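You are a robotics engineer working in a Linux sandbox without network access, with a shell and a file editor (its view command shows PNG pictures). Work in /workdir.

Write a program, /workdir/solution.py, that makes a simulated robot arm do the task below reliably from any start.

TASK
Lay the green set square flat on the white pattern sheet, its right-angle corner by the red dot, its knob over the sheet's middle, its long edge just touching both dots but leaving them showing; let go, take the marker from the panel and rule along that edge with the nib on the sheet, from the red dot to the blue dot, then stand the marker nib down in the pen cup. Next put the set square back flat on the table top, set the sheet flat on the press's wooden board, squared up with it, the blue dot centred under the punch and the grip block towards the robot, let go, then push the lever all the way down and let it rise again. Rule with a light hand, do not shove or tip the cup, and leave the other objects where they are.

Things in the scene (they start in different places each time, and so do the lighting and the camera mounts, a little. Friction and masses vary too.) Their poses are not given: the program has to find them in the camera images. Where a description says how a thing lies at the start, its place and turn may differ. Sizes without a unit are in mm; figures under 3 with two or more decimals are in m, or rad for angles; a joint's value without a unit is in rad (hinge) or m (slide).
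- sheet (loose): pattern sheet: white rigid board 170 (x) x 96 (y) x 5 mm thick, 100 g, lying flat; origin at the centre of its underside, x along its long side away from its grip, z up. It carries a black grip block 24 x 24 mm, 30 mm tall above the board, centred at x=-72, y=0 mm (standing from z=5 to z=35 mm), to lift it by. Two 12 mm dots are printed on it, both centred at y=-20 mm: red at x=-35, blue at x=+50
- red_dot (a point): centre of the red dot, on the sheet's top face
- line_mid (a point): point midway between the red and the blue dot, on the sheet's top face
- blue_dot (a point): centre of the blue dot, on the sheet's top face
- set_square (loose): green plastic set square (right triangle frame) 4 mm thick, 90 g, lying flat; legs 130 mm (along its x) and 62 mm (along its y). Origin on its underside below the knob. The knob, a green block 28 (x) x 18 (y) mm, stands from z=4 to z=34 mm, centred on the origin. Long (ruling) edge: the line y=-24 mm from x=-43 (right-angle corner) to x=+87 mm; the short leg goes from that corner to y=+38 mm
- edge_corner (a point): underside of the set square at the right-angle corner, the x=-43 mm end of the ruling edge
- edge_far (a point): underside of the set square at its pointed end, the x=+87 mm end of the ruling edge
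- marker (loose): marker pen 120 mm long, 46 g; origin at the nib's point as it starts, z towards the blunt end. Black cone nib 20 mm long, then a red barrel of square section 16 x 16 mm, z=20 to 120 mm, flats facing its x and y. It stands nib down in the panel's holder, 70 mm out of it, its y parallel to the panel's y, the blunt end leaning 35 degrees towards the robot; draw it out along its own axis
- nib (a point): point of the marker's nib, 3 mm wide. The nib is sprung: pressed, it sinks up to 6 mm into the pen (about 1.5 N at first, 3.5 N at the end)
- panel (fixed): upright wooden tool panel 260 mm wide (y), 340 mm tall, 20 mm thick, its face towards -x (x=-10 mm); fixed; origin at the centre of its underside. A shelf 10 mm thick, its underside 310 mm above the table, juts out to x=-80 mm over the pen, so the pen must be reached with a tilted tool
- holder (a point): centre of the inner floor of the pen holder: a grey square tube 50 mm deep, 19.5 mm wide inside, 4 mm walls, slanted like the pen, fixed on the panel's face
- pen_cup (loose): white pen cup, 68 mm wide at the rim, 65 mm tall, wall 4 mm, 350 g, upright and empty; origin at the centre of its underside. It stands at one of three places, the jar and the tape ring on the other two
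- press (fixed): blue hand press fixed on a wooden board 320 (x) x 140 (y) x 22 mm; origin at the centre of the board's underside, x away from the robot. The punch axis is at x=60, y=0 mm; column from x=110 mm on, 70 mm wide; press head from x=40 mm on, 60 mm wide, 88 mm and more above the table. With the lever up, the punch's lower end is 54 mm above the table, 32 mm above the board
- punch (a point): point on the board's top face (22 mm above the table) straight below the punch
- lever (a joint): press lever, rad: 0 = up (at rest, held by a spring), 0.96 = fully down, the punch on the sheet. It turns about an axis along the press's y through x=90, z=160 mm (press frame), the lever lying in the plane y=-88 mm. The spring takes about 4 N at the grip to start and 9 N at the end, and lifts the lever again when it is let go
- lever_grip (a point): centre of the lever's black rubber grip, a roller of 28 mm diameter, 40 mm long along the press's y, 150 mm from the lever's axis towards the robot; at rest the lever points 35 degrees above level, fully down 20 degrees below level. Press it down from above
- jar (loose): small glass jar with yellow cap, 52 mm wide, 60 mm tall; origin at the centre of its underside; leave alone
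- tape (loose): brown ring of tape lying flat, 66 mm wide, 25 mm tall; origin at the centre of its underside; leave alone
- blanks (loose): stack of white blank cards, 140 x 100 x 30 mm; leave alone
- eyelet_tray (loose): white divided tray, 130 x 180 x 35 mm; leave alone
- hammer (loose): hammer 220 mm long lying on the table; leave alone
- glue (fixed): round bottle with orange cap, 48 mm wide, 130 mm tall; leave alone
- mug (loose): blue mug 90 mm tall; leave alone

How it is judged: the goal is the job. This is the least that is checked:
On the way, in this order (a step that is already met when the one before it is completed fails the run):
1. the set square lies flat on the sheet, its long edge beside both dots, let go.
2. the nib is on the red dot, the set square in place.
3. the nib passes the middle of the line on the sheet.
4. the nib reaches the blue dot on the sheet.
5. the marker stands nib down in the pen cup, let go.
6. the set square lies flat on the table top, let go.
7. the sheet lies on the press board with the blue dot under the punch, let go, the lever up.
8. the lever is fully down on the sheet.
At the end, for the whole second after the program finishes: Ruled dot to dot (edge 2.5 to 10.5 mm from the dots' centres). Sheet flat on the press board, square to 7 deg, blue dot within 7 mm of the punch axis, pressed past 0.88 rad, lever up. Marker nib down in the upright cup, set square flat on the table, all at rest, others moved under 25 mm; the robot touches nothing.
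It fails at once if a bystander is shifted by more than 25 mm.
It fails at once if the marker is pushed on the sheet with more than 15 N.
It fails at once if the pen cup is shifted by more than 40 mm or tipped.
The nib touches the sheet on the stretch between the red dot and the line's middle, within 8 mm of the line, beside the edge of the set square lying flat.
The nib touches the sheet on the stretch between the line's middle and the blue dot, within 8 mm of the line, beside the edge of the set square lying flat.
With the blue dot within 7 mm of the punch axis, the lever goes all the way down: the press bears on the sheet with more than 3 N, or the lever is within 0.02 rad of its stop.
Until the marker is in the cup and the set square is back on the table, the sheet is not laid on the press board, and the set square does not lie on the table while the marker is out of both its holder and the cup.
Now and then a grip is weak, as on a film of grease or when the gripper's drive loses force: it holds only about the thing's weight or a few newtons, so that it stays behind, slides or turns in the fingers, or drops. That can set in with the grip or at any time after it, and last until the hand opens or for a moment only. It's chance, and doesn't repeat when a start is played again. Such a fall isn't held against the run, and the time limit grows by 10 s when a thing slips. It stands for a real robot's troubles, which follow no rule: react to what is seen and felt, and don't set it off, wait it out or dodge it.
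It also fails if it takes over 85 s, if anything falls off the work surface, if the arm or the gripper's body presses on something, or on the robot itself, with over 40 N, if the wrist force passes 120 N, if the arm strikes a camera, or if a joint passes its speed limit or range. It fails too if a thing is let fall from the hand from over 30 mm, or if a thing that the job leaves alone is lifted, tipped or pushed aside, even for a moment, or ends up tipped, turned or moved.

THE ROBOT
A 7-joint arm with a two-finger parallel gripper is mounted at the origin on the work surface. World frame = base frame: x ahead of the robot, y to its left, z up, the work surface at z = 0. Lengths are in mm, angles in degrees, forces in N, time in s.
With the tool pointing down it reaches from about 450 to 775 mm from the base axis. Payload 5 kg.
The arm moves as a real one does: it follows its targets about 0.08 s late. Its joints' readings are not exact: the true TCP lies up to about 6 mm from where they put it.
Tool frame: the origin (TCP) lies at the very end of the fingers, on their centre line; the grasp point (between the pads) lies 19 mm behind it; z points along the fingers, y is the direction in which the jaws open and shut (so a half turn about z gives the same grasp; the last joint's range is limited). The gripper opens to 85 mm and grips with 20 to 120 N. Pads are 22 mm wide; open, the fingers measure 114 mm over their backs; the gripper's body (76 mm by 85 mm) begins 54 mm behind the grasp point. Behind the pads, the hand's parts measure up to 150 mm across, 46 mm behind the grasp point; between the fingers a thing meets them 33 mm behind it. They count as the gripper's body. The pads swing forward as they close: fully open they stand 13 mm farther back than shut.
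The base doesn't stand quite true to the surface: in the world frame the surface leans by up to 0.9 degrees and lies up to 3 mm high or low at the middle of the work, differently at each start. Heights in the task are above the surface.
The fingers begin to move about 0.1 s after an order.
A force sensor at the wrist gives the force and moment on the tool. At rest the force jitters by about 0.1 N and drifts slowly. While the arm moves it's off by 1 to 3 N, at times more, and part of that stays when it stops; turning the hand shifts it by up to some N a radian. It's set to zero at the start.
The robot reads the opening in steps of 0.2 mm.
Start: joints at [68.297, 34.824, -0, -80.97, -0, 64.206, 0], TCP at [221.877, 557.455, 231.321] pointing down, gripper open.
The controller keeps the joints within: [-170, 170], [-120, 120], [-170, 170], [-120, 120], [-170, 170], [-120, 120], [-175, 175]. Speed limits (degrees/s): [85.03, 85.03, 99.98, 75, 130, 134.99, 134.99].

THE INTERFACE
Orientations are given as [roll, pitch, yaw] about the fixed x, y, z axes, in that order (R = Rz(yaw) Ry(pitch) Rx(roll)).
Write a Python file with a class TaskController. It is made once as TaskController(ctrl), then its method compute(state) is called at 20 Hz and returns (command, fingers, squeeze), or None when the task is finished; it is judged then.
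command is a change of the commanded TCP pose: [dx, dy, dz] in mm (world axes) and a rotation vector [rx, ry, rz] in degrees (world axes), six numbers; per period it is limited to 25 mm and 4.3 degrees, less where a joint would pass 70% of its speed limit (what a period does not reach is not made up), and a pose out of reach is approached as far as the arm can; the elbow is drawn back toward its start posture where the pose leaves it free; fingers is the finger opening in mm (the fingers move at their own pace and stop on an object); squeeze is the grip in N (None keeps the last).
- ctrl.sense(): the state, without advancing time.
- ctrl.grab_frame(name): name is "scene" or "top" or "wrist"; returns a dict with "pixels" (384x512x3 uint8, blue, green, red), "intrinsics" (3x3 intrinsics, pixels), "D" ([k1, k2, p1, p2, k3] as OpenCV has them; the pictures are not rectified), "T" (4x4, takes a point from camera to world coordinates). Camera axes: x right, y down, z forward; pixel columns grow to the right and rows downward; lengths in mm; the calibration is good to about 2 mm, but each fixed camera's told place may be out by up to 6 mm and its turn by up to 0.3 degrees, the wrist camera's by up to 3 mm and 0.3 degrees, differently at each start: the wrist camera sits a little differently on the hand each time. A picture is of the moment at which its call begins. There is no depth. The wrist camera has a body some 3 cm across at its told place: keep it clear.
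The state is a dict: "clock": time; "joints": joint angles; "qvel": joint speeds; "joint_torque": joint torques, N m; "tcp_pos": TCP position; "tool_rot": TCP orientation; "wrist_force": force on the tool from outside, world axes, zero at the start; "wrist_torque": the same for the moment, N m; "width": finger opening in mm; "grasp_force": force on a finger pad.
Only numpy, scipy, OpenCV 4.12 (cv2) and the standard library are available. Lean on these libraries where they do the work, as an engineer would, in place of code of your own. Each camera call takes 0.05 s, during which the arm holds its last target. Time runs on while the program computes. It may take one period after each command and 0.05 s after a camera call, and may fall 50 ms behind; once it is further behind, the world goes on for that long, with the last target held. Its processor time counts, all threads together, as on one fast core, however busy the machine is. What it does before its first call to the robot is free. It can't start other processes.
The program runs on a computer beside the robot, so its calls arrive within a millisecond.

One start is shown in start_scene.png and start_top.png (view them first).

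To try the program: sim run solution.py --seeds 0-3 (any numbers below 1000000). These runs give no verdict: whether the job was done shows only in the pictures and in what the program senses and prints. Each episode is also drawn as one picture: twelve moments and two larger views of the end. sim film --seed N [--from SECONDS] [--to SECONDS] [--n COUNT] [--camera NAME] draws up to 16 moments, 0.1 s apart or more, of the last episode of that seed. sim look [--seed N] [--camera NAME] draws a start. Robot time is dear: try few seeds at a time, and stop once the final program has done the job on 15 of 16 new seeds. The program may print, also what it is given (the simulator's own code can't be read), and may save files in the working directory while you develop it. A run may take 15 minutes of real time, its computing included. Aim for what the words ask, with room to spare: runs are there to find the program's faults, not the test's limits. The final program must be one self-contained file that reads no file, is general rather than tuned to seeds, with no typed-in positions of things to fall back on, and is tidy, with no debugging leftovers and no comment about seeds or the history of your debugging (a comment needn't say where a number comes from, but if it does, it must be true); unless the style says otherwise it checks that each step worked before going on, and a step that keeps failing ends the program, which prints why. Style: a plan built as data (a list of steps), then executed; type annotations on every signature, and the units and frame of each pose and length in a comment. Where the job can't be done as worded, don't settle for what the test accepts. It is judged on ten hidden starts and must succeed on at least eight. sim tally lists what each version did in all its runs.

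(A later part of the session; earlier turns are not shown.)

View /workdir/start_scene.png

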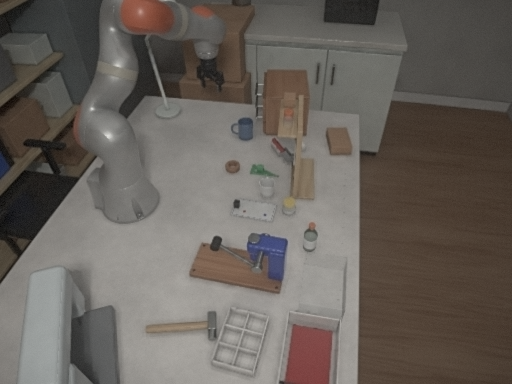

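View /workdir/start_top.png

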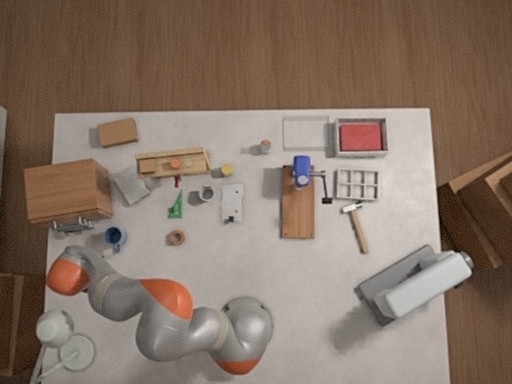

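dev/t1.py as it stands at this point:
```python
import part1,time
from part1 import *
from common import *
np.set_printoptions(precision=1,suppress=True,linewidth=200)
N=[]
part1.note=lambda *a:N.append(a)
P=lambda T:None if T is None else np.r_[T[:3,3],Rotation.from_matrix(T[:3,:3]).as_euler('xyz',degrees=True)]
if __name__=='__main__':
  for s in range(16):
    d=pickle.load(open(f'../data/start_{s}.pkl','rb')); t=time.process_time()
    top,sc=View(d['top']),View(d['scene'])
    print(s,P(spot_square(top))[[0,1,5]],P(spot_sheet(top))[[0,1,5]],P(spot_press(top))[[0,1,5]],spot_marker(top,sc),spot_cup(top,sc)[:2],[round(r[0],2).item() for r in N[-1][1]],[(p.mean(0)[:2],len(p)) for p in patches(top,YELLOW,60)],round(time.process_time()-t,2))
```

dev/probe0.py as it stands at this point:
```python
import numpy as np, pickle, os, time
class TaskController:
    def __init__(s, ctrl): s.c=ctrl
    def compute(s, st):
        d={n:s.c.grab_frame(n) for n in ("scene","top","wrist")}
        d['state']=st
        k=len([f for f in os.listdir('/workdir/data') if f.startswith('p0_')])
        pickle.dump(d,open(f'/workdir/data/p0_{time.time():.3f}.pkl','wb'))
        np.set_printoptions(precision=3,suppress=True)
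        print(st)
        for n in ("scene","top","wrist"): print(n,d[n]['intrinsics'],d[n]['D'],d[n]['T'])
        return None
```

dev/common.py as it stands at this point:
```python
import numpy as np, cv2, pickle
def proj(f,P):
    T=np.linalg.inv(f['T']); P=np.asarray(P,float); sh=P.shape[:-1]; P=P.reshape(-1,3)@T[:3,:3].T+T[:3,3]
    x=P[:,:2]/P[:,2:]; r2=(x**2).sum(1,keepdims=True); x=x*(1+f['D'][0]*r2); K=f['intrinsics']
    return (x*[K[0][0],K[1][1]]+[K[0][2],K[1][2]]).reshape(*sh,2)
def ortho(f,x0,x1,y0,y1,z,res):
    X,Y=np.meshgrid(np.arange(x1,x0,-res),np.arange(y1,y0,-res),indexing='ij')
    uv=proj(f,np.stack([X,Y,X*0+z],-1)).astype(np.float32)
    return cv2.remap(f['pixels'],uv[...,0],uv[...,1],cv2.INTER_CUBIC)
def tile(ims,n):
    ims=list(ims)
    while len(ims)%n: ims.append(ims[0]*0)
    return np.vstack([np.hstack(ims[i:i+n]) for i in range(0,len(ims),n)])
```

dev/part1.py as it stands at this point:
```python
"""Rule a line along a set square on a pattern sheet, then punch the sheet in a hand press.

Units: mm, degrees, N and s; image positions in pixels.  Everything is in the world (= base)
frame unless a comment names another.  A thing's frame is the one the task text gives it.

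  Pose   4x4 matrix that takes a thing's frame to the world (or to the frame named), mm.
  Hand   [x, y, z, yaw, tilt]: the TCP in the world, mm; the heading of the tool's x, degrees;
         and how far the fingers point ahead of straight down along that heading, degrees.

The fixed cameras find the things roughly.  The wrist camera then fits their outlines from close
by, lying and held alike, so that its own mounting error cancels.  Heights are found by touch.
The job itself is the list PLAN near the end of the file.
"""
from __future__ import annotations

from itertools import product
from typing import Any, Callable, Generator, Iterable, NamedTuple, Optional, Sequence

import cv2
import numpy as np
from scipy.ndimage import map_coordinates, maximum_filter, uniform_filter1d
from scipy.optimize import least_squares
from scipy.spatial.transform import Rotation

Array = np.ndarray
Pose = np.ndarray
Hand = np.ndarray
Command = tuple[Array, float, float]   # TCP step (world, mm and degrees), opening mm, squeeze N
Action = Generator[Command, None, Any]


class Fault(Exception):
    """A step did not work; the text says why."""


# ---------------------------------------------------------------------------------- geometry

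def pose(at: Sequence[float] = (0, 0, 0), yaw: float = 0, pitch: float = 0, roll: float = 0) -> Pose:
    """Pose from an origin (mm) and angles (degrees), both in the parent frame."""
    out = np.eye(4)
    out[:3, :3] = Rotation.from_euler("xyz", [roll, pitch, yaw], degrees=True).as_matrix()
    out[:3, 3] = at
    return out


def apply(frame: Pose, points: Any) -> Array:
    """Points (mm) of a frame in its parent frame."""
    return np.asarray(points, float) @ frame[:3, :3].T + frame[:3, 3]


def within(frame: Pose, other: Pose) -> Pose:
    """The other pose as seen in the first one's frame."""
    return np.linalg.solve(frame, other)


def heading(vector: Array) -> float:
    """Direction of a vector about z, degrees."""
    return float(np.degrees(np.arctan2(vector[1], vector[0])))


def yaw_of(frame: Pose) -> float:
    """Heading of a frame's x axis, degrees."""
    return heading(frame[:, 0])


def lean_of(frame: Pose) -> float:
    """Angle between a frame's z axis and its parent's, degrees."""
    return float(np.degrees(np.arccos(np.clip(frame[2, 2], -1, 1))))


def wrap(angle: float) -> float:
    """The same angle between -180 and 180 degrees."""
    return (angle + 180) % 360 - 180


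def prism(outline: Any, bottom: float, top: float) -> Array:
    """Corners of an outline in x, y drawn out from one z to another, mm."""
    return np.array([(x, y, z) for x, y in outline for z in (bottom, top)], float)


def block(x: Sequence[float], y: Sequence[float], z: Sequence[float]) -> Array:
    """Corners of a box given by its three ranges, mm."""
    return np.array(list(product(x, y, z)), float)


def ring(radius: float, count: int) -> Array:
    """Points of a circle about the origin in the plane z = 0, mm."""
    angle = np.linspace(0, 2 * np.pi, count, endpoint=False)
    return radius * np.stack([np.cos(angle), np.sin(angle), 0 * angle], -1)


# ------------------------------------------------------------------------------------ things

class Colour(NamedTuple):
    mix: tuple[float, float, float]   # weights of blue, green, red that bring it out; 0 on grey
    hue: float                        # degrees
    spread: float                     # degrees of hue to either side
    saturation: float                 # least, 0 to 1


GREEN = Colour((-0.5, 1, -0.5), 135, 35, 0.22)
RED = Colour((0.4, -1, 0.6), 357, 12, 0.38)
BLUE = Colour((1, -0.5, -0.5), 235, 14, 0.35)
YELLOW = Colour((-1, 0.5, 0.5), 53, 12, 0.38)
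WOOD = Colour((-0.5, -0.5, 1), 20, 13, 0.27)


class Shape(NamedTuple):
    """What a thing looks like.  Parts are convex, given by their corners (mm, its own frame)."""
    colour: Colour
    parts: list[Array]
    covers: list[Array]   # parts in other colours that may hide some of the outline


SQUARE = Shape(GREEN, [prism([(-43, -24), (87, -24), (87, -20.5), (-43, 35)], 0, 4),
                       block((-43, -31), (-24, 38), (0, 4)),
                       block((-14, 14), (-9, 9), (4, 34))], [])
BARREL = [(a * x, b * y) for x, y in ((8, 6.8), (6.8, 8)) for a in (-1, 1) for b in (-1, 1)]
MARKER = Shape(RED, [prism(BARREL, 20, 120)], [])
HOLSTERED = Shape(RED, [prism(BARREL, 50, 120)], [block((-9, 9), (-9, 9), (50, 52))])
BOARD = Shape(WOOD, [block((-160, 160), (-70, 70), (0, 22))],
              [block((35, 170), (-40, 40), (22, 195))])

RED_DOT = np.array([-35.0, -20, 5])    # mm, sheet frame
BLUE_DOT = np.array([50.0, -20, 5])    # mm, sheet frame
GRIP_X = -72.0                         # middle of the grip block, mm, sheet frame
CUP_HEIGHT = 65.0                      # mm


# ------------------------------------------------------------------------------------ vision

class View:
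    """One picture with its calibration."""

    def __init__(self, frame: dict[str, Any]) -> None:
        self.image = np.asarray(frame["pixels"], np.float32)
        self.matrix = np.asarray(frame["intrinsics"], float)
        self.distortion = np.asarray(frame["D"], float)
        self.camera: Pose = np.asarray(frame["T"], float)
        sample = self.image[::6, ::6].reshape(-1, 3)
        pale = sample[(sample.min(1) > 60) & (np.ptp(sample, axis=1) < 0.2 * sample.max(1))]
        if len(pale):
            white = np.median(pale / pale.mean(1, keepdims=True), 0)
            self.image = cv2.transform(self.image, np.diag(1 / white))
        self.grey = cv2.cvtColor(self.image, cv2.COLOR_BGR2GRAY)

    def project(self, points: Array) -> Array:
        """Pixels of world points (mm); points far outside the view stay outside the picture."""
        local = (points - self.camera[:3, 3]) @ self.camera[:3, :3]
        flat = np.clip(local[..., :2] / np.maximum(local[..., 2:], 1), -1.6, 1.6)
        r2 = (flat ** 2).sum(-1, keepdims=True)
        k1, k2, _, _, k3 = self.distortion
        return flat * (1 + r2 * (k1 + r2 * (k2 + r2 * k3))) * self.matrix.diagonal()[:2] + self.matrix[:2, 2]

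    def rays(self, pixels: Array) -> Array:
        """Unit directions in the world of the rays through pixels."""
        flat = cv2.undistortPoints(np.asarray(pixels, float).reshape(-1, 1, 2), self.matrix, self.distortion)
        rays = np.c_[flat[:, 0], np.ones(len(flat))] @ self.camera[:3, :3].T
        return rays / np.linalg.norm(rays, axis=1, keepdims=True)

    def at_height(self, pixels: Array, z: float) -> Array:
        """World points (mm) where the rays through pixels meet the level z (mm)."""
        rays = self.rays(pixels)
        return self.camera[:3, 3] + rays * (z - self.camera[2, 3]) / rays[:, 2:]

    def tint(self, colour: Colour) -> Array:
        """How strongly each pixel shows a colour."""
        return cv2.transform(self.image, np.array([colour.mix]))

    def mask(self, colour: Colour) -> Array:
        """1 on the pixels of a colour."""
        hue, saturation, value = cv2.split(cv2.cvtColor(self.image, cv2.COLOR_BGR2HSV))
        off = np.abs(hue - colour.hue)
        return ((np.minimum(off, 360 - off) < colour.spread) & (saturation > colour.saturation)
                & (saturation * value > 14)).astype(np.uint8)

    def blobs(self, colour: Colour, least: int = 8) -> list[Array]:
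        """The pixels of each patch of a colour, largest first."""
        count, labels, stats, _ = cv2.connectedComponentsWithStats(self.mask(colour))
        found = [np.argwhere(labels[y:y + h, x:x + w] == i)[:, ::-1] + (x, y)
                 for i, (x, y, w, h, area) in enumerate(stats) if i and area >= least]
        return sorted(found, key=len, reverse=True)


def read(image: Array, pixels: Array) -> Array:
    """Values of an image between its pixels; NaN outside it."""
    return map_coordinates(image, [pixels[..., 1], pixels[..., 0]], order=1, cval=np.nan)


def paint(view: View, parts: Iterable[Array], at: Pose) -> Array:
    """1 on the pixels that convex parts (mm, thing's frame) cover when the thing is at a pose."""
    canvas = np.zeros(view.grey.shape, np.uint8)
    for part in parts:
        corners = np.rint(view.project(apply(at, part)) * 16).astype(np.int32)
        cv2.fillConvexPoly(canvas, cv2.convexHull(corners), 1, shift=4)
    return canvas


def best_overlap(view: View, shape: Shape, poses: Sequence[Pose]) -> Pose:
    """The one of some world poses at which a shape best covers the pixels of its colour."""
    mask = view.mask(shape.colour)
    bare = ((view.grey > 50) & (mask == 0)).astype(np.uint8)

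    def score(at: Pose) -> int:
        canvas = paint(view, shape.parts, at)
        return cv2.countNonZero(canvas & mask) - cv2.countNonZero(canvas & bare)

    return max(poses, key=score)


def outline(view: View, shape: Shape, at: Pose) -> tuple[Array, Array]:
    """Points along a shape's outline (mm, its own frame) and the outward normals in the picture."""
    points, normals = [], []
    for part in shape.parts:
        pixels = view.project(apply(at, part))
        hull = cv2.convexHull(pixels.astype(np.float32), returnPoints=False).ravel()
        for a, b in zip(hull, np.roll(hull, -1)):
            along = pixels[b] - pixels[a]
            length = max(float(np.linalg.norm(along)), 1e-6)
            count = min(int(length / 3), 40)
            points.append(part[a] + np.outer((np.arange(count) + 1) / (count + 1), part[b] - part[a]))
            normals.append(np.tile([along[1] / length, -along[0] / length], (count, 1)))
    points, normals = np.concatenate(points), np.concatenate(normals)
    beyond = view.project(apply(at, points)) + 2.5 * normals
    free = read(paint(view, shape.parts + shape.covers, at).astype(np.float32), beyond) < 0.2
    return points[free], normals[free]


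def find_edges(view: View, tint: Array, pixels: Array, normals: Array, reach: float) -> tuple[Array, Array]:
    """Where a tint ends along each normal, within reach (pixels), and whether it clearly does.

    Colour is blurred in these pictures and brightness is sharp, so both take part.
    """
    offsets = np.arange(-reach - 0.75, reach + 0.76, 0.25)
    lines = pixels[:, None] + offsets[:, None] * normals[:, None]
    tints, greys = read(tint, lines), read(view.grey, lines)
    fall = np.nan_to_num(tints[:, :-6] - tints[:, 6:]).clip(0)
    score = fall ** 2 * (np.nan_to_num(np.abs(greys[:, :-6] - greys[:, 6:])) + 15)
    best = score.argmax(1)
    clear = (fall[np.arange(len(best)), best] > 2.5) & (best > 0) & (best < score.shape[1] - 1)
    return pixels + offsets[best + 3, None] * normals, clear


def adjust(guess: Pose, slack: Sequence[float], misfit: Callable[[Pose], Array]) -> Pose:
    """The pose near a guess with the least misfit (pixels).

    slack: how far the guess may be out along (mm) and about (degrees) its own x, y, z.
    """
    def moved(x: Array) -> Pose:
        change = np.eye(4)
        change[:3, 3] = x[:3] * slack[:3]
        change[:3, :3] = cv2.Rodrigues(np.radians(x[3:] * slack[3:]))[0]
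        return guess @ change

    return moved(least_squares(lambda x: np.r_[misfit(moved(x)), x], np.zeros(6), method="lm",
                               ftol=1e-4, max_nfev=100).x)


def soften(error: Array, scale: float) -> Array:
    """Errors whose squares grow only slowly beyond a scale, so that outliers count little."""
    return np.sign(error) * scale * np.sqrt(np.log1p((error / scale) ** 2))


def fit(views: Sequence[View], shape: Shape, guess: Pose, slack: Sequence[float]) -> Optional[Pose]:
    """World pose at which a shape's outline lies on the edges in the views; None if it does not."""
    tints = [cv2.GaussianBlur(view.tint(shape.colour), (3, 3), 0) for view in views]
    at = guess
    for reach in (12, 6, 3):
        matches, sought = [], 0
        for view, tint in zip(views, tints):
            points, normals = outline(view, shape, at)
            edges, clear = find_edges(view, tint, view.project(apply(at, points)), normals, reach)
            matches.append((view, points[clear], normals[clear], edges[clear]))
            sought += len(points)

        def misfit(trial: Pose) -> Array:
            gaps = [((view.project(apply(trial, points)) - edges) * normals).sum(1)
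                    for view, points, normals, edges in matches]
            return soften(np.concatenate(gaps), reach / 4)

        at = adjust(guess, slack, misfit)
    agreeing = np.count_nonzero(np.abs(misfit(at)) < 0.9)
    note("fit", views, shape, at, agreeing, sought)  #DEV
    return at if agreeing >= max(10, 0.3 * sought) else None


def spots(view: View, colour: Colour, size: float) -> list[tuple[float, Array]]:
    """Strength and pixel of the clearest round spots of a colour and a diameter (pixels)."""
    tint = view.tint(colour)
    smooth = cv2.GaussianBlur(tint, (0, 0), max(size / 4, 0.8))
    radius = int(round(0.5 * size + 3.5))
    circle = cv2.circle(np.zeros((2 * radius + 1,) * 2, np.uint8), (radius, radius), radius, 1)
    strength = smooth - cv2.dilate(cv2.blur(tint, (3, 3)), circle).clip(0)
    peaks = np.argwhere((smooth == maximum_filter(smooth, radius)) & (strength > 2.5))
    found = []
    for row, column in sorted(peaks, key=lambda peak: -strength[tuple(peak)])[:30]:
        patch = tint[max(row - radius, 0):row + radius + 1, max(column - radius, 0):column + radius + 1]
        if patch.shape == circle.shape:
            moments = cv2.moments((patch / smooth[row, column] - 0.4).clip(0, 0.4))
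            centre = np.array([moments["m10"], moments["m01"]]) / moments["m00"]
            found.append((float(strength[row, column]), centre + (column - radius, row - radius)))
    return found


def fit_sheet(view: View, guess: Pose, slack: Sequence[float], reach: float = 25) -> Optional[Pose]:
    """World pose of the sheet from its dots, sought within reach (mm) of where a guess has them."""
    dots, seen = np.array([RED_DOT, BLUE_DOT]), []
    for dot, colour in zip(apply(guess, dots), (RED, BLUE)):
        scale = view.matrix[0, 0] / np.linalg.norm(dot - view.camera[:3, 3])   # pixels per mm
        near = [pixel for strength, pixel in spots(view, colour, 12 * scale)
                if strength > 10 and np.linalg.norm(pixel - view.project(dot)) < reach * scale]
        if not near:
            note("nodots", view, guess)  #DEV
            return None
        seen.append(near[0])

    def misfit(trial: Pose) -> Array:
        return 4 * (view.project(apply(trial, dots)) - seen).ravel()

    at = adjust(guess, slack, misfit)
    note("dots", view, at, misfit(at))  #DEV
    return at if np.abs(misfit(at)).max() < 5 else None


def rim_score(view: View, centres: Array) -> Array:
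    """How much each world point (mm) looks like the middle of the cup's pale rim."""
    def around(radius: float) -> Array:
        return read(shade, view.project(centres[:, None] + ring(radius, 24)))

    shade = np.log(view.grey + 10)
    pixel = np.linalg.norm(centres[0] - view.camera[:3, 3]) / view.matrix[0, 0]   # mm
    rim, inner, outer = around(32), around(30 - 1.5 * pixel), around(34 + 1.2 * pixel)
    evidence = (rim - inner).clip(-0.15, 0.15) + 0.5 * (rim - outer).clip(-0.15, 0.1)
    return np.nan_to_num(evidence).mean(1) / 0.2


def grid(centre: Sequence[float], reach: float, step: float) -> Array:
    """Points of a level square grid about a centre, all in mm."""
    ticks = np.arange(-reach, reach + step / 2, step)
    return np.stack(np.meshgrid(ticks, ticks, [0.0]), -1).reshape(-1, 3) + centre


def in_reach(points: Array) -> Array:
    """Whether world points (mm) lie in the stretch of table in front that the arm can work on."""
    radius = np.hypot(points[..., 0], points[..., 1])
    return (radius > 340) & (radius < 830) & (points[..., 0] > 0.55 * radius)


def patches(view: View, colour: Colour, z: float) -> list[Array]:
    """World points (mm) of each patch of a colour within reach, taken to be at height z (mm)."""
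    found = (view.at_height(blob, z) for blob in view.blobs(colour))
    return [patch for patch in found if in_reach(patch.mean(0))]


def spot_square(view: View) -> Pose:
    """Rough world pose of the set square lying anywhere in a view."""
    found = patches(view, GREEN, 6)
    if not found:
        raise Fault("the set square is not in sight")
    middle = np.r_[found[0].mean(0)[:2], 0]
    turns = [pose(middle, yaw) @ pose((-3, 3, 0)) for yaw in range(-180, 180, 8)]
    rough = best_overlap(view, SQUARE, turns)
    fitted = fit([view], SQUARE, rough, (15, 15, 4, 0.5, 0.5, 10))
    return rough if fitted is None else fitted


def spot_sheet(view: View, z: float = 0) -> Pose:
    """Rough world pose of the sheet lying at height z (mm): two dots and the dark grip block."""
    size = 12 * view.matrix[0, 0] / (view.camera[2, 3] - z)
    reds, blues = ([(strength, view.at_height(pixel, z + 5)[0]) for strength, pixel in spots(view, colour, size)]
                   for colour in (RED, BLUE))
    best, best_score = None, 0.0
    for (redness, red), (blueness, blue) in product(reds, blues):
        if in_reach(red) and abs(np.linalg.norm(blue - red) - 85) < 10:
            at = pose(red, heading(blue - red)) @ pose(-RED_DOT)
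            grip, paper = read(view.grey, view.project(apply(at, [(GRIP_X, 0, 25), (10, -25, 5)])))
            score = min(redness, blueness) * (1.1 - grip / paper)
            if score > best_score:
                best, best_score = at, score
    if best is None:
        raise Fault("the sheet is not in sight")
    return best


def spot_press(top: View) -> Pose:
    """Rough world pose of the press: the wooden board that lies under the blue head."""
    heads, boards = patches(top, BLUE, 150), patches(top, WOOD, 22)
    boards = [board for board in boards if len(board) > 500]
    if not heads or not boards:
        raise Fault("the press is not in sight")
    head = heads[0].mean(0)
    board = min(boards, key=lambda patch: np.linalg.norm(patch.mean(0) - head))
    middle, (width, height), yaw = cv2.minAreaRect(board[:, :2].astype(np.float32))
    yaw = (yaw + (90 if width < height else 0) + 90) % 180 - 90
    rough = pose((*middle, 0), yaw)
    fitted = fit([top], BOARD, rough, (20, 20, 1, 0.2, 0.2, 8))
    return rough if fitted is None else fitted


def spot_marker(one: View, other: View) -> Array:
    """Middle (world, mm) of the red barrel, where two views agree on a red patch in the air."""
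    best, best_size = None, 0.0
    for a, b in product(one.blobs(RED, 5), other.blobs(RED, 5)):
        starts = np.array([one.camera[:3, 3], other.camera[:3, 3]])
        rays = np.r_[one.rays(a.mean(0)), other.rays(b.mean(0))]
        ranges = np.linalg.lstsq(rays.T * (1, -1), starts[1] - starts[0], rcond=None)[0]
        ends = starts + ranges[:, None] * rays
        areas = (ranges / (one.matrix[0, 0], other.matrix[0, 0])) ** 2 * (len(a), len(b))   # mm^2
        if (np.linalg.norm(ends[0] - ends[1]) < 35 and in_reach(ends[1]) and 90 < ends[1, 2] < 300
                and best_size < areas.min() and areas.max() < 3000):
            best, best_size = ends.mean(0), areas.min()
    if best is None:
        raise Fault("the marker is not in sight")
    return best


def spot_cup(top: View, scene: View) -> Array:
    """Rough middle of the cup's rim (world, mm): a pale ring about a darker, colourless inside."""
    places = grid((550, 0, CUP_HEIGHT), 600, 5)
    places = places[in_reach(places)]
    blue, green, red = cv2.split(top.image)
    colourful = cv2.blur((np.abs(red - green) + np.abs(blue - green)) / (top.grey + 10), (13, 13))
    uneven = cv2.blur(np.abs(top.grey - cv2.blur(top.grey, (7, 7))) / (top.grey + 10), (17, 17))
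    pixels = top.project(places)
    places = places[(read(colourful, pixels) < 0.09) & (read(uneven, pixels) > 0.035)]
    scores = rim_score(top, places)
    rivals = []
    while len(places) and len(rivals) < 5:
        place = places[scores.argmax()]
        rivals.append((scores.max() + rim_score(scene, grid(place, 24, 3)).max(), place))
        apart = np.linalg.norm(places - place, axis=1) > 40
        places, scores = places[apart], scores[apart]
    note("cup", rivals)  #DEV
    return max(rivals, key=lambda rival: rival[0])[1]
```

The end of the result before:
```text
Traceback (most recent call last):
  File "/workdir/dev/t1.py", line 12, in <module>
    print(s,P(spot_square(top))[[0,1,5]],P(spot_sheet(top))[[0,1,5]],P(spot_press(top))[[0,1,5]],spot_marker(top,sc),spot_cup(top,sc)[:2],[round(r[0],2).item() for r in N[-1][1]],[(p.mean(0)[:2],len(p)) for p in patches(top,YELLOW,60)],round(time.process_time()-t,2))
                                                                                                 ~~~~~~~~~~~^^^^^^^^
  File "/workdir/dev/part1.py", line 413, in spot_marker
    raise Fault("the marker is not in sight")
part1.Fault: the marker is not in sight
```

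```bash
cd /workdir/dev; cat > c3.py <<'E'
from t1 import *
ims=[]
for s in range(16):
    d=pickle.load(open(f'../data/start_{s}.pkl','rb'))
    for n in('top','scene'):
        v=View(d[n]); c=v.project(np.array([590,280,185.])).astype(int)
        sl=np.s_[c[1]-22:c[1]+22,c[0]-22:c[0]+22]
        t=(v.image[sl]@[1,-2,1])/(v.grey[sl]+30); i=np.unravel_index(t.argmax(),t.shape)
        print(s,n,cv2.cvtColor(v.image,cv2.COLOR_BGR2HSV)[sl][i]*[1,100,1],v.mask(RED)[sl].sum(),end='   ')
    print()
E
python3 c3.py; wc -l part1.py
```

```text
0 top [ 8.1 65.  90.4] 22   0 scene [ 2.5 32.1 81.3] 0   
1 top [ 8.1 62.3 99.2] 16   1 scene [ 4.4 47.9 66.3] 34   
2 top [  4.5 100.   40. ] 19   2 scene [ 6.6 45.4 48.4] 13   
3 top [ 9.4 82.6 42.4] 13   3 scene [ 5.6 46.7 41. ] 15   
4 top [ 6.1 75.  83.3] 21   4 scene [ 3.8 41.2 80. ] 8   
5 top [ 6.8 66.9 75.2] 17   5 scene [ 2.7 43.4 77.8] 16   
6 top [ 8.5 45.9 83.8] 2   6 scene [ 5.5 31.7 67.1] 0   
7 top [ 5.2 63.3 70.8] 28   7 scene [ 3.6 27.5 66.8] 0   
8 top [  9.1 100.   45.5] 16   8 scene [ 2.1 38.  93. ] 6   
9 top [  7.7  54.9 102. ] 11   9 scene [ 4.  40.5 58.9] 6   
10 top [  8.2  51.3 103.7] 6   10 scene [ 5.7 33.4 73.9] 0   
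11 top [11.1 78.4 68.4] 4   11 scene [ 2.4 38.5 85.2] 18   
12 top [ 4.  66.8 81.3] 27   12 scene [ 1.8 41.2 85.3] 17   
13 top [ 4.2 47.4 99.7] 11   13 scene [ 1.9 46.9 78. ] 26   
14 top [  0.  100.   29.2] 25   14 scene [ 4.9 30.6 69.1] 0   
15 top [ 7.  38.4 73.9] 2   15 scene [ 1.9 41.7 46.8] 10   
435 part1.py
```

```bash
cd /workdir/dev; sed -i 's/^BLUE = Colour/FAINT_RED = Colour(RED.mix, 0, 13, 0.17)   # a thin red thing seen from afar\nBLUE = Colour/; s/product(one.blobs(RED, 5), other.blobs(RED, 5))/product(one.blobs(FAINT_RED), other.blobs(FAINT_RED))/; s/areas.max() < 3000/areas.max() < 4000/; s/saturation \* value > 14/saturation * value > 11/' part1.py; python3 t1.py
```

```text
0 [557.2 284.4  -6.7] [528.7 -54.    8. ] [ 516.  -241.9    6. ] [605.7 245.1 196.3] [ 580. -575.] [1.0499999523162842, 1.090000033378601, 1.0199999809265137, 0.8399999737739563, 0.7300000190734863] [(array([484.9, 127.8]), 37)] 0.36
1 [474.7 282.1  20.1] [518.1  25.   -6.4] [453.  -64.3  88.9] [597.6 316.7 161.4] [435. 155.] [1.2899999618530273, 1.149999976158142, 1.090000033378601, 1.0499999523162842, 1.0099999904632568] [(array([665.7,  29.5]), 44)] 0.18
2 [464.4 326.8   6.4] [548.6 -72.1   2.9] [ 552.4 -290.5    6.4] [611.5 257.7 185.9] [675.  30.] [1.340000033378601, 1.100000023841858, 1.0199999809265137, 0.9700000286102295, 0.7799999713897705] [(array([542.2, 184.6]), 50)] 0.33
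Traceback (most recent call last):
  File "/workdir/dev/t1.py", line 12, in <module>
    print(s,P(spot_square(top))[[0,1,5]],P(spot_sheet(top))[[0,1,5]],P(spot_press(top))[[0,1,5]],spot_marker(top,sc),spot_cup(top,sc)[:2],[round(r[0],2).item() for r in N[-1][1]],[(p.mean(0)[:2],len(p)) for p in patches(top,YELLOW,60)],round(time.process_time()-t,2))
                                           ~~~~~~~~~~^^^^^
  File "/workdir/dev/part1.py", line 382, in spot_sheet
    raise Fault("the sheet is not in sight")
part1.Fault: the sheet is not in sight
```

```bash
cd /workdir/dev; cat > c3.py <<'E'
from t1 import *
ims=[]
for s in range(16):
    d=pickle.load(open(f'../data/start_{s}.pkl','rb'))
    v=View(d['top']); 
    print(s,[[(round(a,1),v.at_height(p,5)[0][:2].round()) for a,p in spots(v,c,2.7) if abs(v.at_height(p,5)[0][:2]-[530,-40]).max()<130] for c in (RED,BLUE)])
    ims.append(cv2.merge([v.mask(BLUE),v.mask(GREEN)|v.mask(YELLOW),v.mask(WOOD)|v.mask(YELLOW)])[100:290,60:450]*255)
cv2.imwrite('../pics/a.png',tile(ims,4))
E
python3 c3.py
```

View /workdir/pics/a.png

```text
0 [[(5.3, array([497., -79.])), (3.6, array([580., -66.]))], [(4.2, array([581., -67.]))]]
1 [[(4.5, array([481.,   9.])), (2.6, array([566.,   1.]))], [(5.6, array([565.,  -0.]))]]
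2 [[(5.4, array([515., -94.])), (3.1, array([600., -89.]))], [(5.6, array([599., -90.]))]]
3 [[(4.5, array([446.,  18.]))], []]
4 [[(4.6, array([518., -34.]))], [(5.9, array([602., -16.]))]]
5 [[(5.0, array([477., -82.])), (3.5, array([560., -65.]))], [(8.1, array([560., -66.]))]]
6 [[(4.5, array([433., -48.]))], []]
7 [[(5.5, array([519., -31.])), (3.0, array([604., -32.]))], [(5.3, array([603., -33.]))]]
8 [[(5.4, array([457., -97.])), (2.9, array([541., -83.]))], [(5.7, array([542., -84.]))]]
9 [[(5.4, array([440., -36.])), (3.5, array([525., -24.]))], [(3.5, array([522., -25.]))]]
10 [[(3.4, array([509., -76.]))], [(4.8, array([593., -62.]))]]
11 [[(5.3, array([510.,  22.])), (2.6, array([593.,   5.]))], [(5.3, array([593.,   4.]))]]
12 [[(4.4, array([520.,  14.])), (2.6, array([605.,   8.]))], [(4.6, array([605.,   7.]))]]
13 [[(4.6, array([510., -90.])), (3.6, array([593., -76.]))], [(7.6, array([594., -77.]))]]
14 [[(4.6, array([535., -36.])), (3.1, array([620., -42.]))], [(4.5, array([620., -44.]))]]
15 [[(4.3, array([523., -65.])), (2.7, array([605., -85.]))], [(5.0, array([606., -87.]))]]
```

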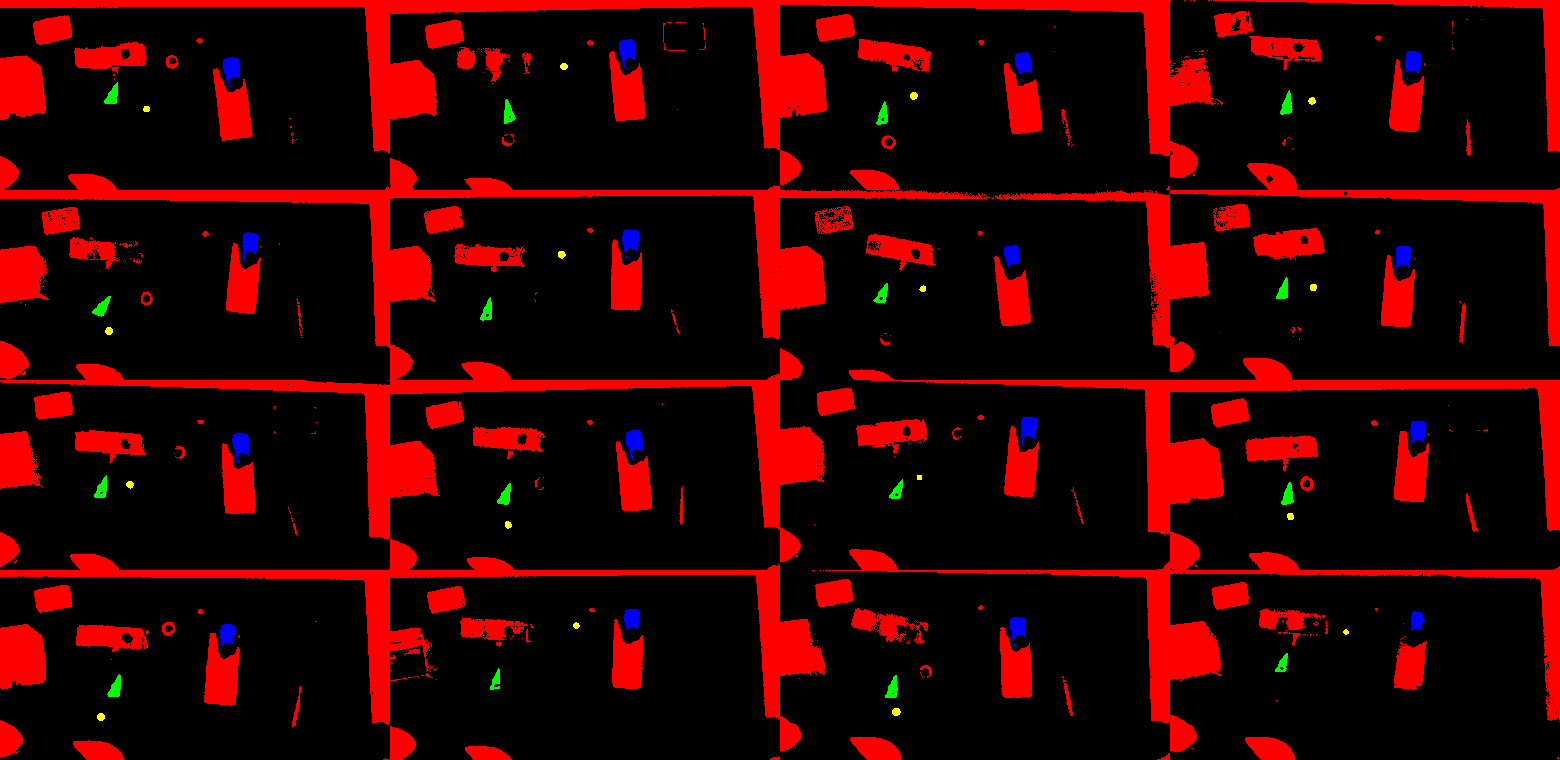

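```bash
cd /workdir; for s in $(seq 16 39); do sim run dev/probe0.py --seeds $s >/dev/null; mv data/p0_*.pkl data/start_$s.pkl; done; cd dev
cat > ed.py <<'E'
import re
def sub(path,a,b):
    s=open(path).read(); assert s.count(a)==1,(s.count(a),a); open(path,'w').write(s.replace(a,b))
def fn(path,name,new):
    "replace a top-level def/class"
    s=open(path).read(); m=re.search(r'^(def|class) %s\b.*?(?=^\n\n\S|\Z)'%name,s,re.S|re.M); assert m,name
    open(path,'w').write(s[:m.start()]+new.strip('\n')+'\n'+s[m.end():])
def meth(path,name,new):
    s=open(path).read(); m=re.search(r'^    def %s\(.*?(?=^\n    (def|@|#) ?|^\n\n\S|\Z)'%name,s,re.S|re.M); assert m,name
    open(path,'w').write(s[:m.start()]+new.strip('\n')+'\n'+s[m.end():])
E
python3 - <<'E'
from ed import *
p='part1.py'
sub(p,"135, 35, 0.22)","135, 35, 0.14)");sub(p,"235, 14, 0.35)","235, 14, 0.22)");sub(p,"53, 12, 0.38)","54, 11, 0.24)");sub(p,"20, 13, 0.27)","20, 15, 0.17)")
sub(p,"if in_reach(patch.mean(0))]","if in_reach(patch).mean() > 0.6]")
fn(p,'spot_sheet','''
def spot_sheet(view: View) -> Pose:
    """Rough world pose of the sheet lying anywhere in a view: two dots and the dark grip block."""
    def specks(image: Array) -> Array:
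        return cv2.GaussianBlur(image, (0, 0), blur) - cv2.GaussianBlur(image, (0, 0), 3 * blur)

    blur = max(1.0, 3 * view.matrix[0, 0] / view.camera[2, 3])   # pixels
    redness, blueness = specks(view.tint(WOOD)), specks(view.tint(BLUE))
    reds = view.at_height(np.argwhere((redness == maximum_filter(redness, 5)) & (redness > 1))[:, ::-1], 5)
    reds = reds[in_reach(reds)]
    if not len(reds):
        raise Fault("the sheet is not in sight")
    yaws = np.arange(-90, 90, 2)
    marks = np.array([RED_DOT, BLUE_DOT, (GRIP_X, 0, 25), (8, -28, 5)]) - RED_DOT
    pixels = view.project(reds[:, None, None] + np.array([apply(pose(yaw=yaw), marks) for yaw in yaws]))
    red, blue, grip, paper = np.moveaxis(pixels, 2, 0)
    plain = np.abs(read(view.tint(WOOD), paper)) < 0.1 * read(view.grey, paper)
    dark = (0.85 - read(view.grey, grip) / (read(view.grey, paper) + 1)).clip(0.03, 0.35)
    score = np.nan_to_num(read(redness, red).clip(0, 4) * read(blueness, blue).clip(0, 4) * dark * plain)
    score *= np.nan_to_num(1 - read(view.grey, blue) / (read(view.grey, paper) + 1)).clip(0.02, 0.15)
    place, turn = np.unravel_index(score.argmax(), score.shape)
    note("sheet", np.sort(score.max(1))[-2:])  #DEV
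    return pose(reds[place], yaws[turn]) @ pose(-RED_DOT)
''')
sub(p,'''def spot_cup(top: View, scene: View) -> Array:
    """Rough middle of the cup's rim (world, mm): a pale ring about a darker, colourless inside."""
    places = grid((550, 0, CUP_HEIGHT), 600, 5)
    places = places[in_reach(places)]
''','''def spot_cup(top: View, scene: View, press: Pose, marker: Array) -> Array:
    """Rough middle of the cup's rim (world, mm): a pale ring about a darker, colourless inside.

    It is sought from the press to the far side of the panel, whose middle the marker (mm) shows.
    """
    places = grid((0, 0, CUP_HEIGHT), 830, 5)
    places = places[in_reach(places) & (places[:, 1] > press[1, 3] + 90) & (places[:, 1] < marker[1] + 170)]
''')
sub('t1.py','spot_cup(top,sc)[:2],[round(r[0],2).item() for r in N[-1][1]]','spot_cup(top,sc,spot_press(top),spot_marker(top,sc))[:2],np.array([r[0]*10 for r in N[-1][1]]),[n for n in N if n[0]=="sheet"][-1][1]*10')
E
python3 t1.py; python3 -c "
from common import *
D=[pickle.load(open(f'../data/start_{s}.pkl','rb')) for s in range(12,40)]
cv2.imwrite('../pics/a.png',tile([ortho(d['top'],280,830,-450,550,0,2) for d in D],4))"
```

View /workdir/pics/a.png

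```text
0 [557.2 284.5  -7. ] [529.7 -56.8   6. ] [ 516. -242.    6.] [605.7 245.1 196.3] [355. 285.] [10.5  7.4  7.2  6.   5. ] [6.3 8.4] [(array([484.7, 127.4]), 93)] 0.36
1 [474.7 282.1  20.1] [517.1  24.9  -8. ] [ 588.5 -246.8    3.4] [597.6 316.7 161.4] [435. 155.] [12.8  6.4  4.4  6.4  5.8] [6.7 8.4] [(array([663.6,  30. ]), 98)] 0.33
2 [464.9 326.6   6.7] [547.5 -71.1   0. ] [ 552.7 -290.6    6.4] [611.5 257.7 185.9] [675.  30.] [13.4  9.7  7.8  9.   8.1] [6.9 8.4] [(array([540.4, 181.3]), 110)] 0.38
3 [479.8 288.4   6.4] [481.   39.8   2. ] [ 529.8 -241.5   -5.7] [618.  267.6 184.7] [640.  10.] [17.1  8.8  5.9  6.   7.9] [4.1 6.2] [(array([491.4, 169.8]), 90)] 0.31
4 [450.5 349.7 -20. ] [549.5  -6.3  10. ] [ 586.8 -276.1   -6. ] [587.6 302.5 183.8] [675.  65.] [14.2  6.6  4.5  4.5  9. ] [6.2 8.4] [(array([342.9, 302.5]), 99)] 0.32
5 [434.2 354.2   0.9] [508.3 -57.9   8. ] [ 583.9 -260.8   -3.1] [561.  297.8 186.2] [375. 265.] [11.5  6.7  7.7  6.2  7.2] [4.9 8.4] [(array([666.4,  21.7]), 93)] 0.34
6 [510.5 323.2  -9.8] [472.3 -35.9 -10. ] [ 537.  -249.1    6.3] [598.2 220.2 175.9] [645.   0.] [15.3  6.7  6.4  7.   4.4] [6.5 8.4] [(array([528.8, 137.5]), 94)] 0.17
7 [523.7 304.7   0.8] [554.7 -13.   -2. ] [ 529.7 -201.6   -3.5] [611.1 242.5 183.4] [695. -10.] [13.6  7.1  5.4  7.2  7.6] [5.9 8.4] [(array([527.4, 165.5]), 88)] 0.29
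8 [480.1 318.8  -2.8] [487.8 -73.4   6. ] [ 540.8 -278.3    3.5] [577.  257.6 167.4] [355. 220.] [14.  10.   5.2  7.7  4.6] [6.  8.4] [(array([493.4, 190.7]), 111)] 0.27
9 [480.5 281.8 -10.1] [472.8 -14.3   4. ] [ 553.2 -289.4    2.9] [610.2 238.  184.9] [635. -15.] [15.2  9.5  5.9  6.   4.1] [4.2 8.4] [(array([347.6, 257.3]), 28)] 0.32
10 [451.1 262.1 -10.3] [537.6 -48.9  10. ] [ 590.  -287.3   -5.2] [595.  252.8 178.1] [345. 285.] [13.3  9.   3.9  6.   5.4] [3.7 8.1] [(array([503.6, 157.6]), 73)] 0.38
11 [458.3 284.6   5.5] [548.5  32.5 -12. ] [ 581.3 -264.9   -6.5] [553.4 271.5 171.3] [690. -25.] [13.8  5.   6.6  7.   8.7] [5.6 8.4] [(array([356.8, 262.2]), 102)] 0.33
12 [450.6 274.1  -3.2] [554.9  31.6  -6. ] [ 535.1 -196.2   -4.5] [562.  261.3 164.9] [555. 165.] [11.6  5.3  7.   4.7  5.2] [7.1 8.4] [(array([317.3, 324.1]), 105)] 0.35
13 [481.4 330.1   1.6] [544.1 -67.4   4. ] [ 597.  -255.5   -3.3] [590.4 292.  183.3] [305. 340.] [13.1  8.9  8.2  6.9  7.4] [5.1 8.4] [(array([712.1, -30.8]), 90)] 0.32
14 [415.2 283.2   2.4] [ 635.7 -262.3    4. ] [ 544.8 -255.3    2.2] [581.4 288.2 181.6] [715.  40.] [13.2  5.8  7.6  6.6 10.9] [8.4 8.4] [(array([309. , 252.4]), 111)] 0.27
15 [534.4 315.8  -5.4] [ 666.2 -270.6   -6. ] [ 575.  -252.4   -6.7] [608.4 239.4 173.5] [525. 165.] [13.1  7.7 10.2  6.4  5.4] [8.4 8.4] [(array([665.9,  35.4]), 86)] 0.33
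```

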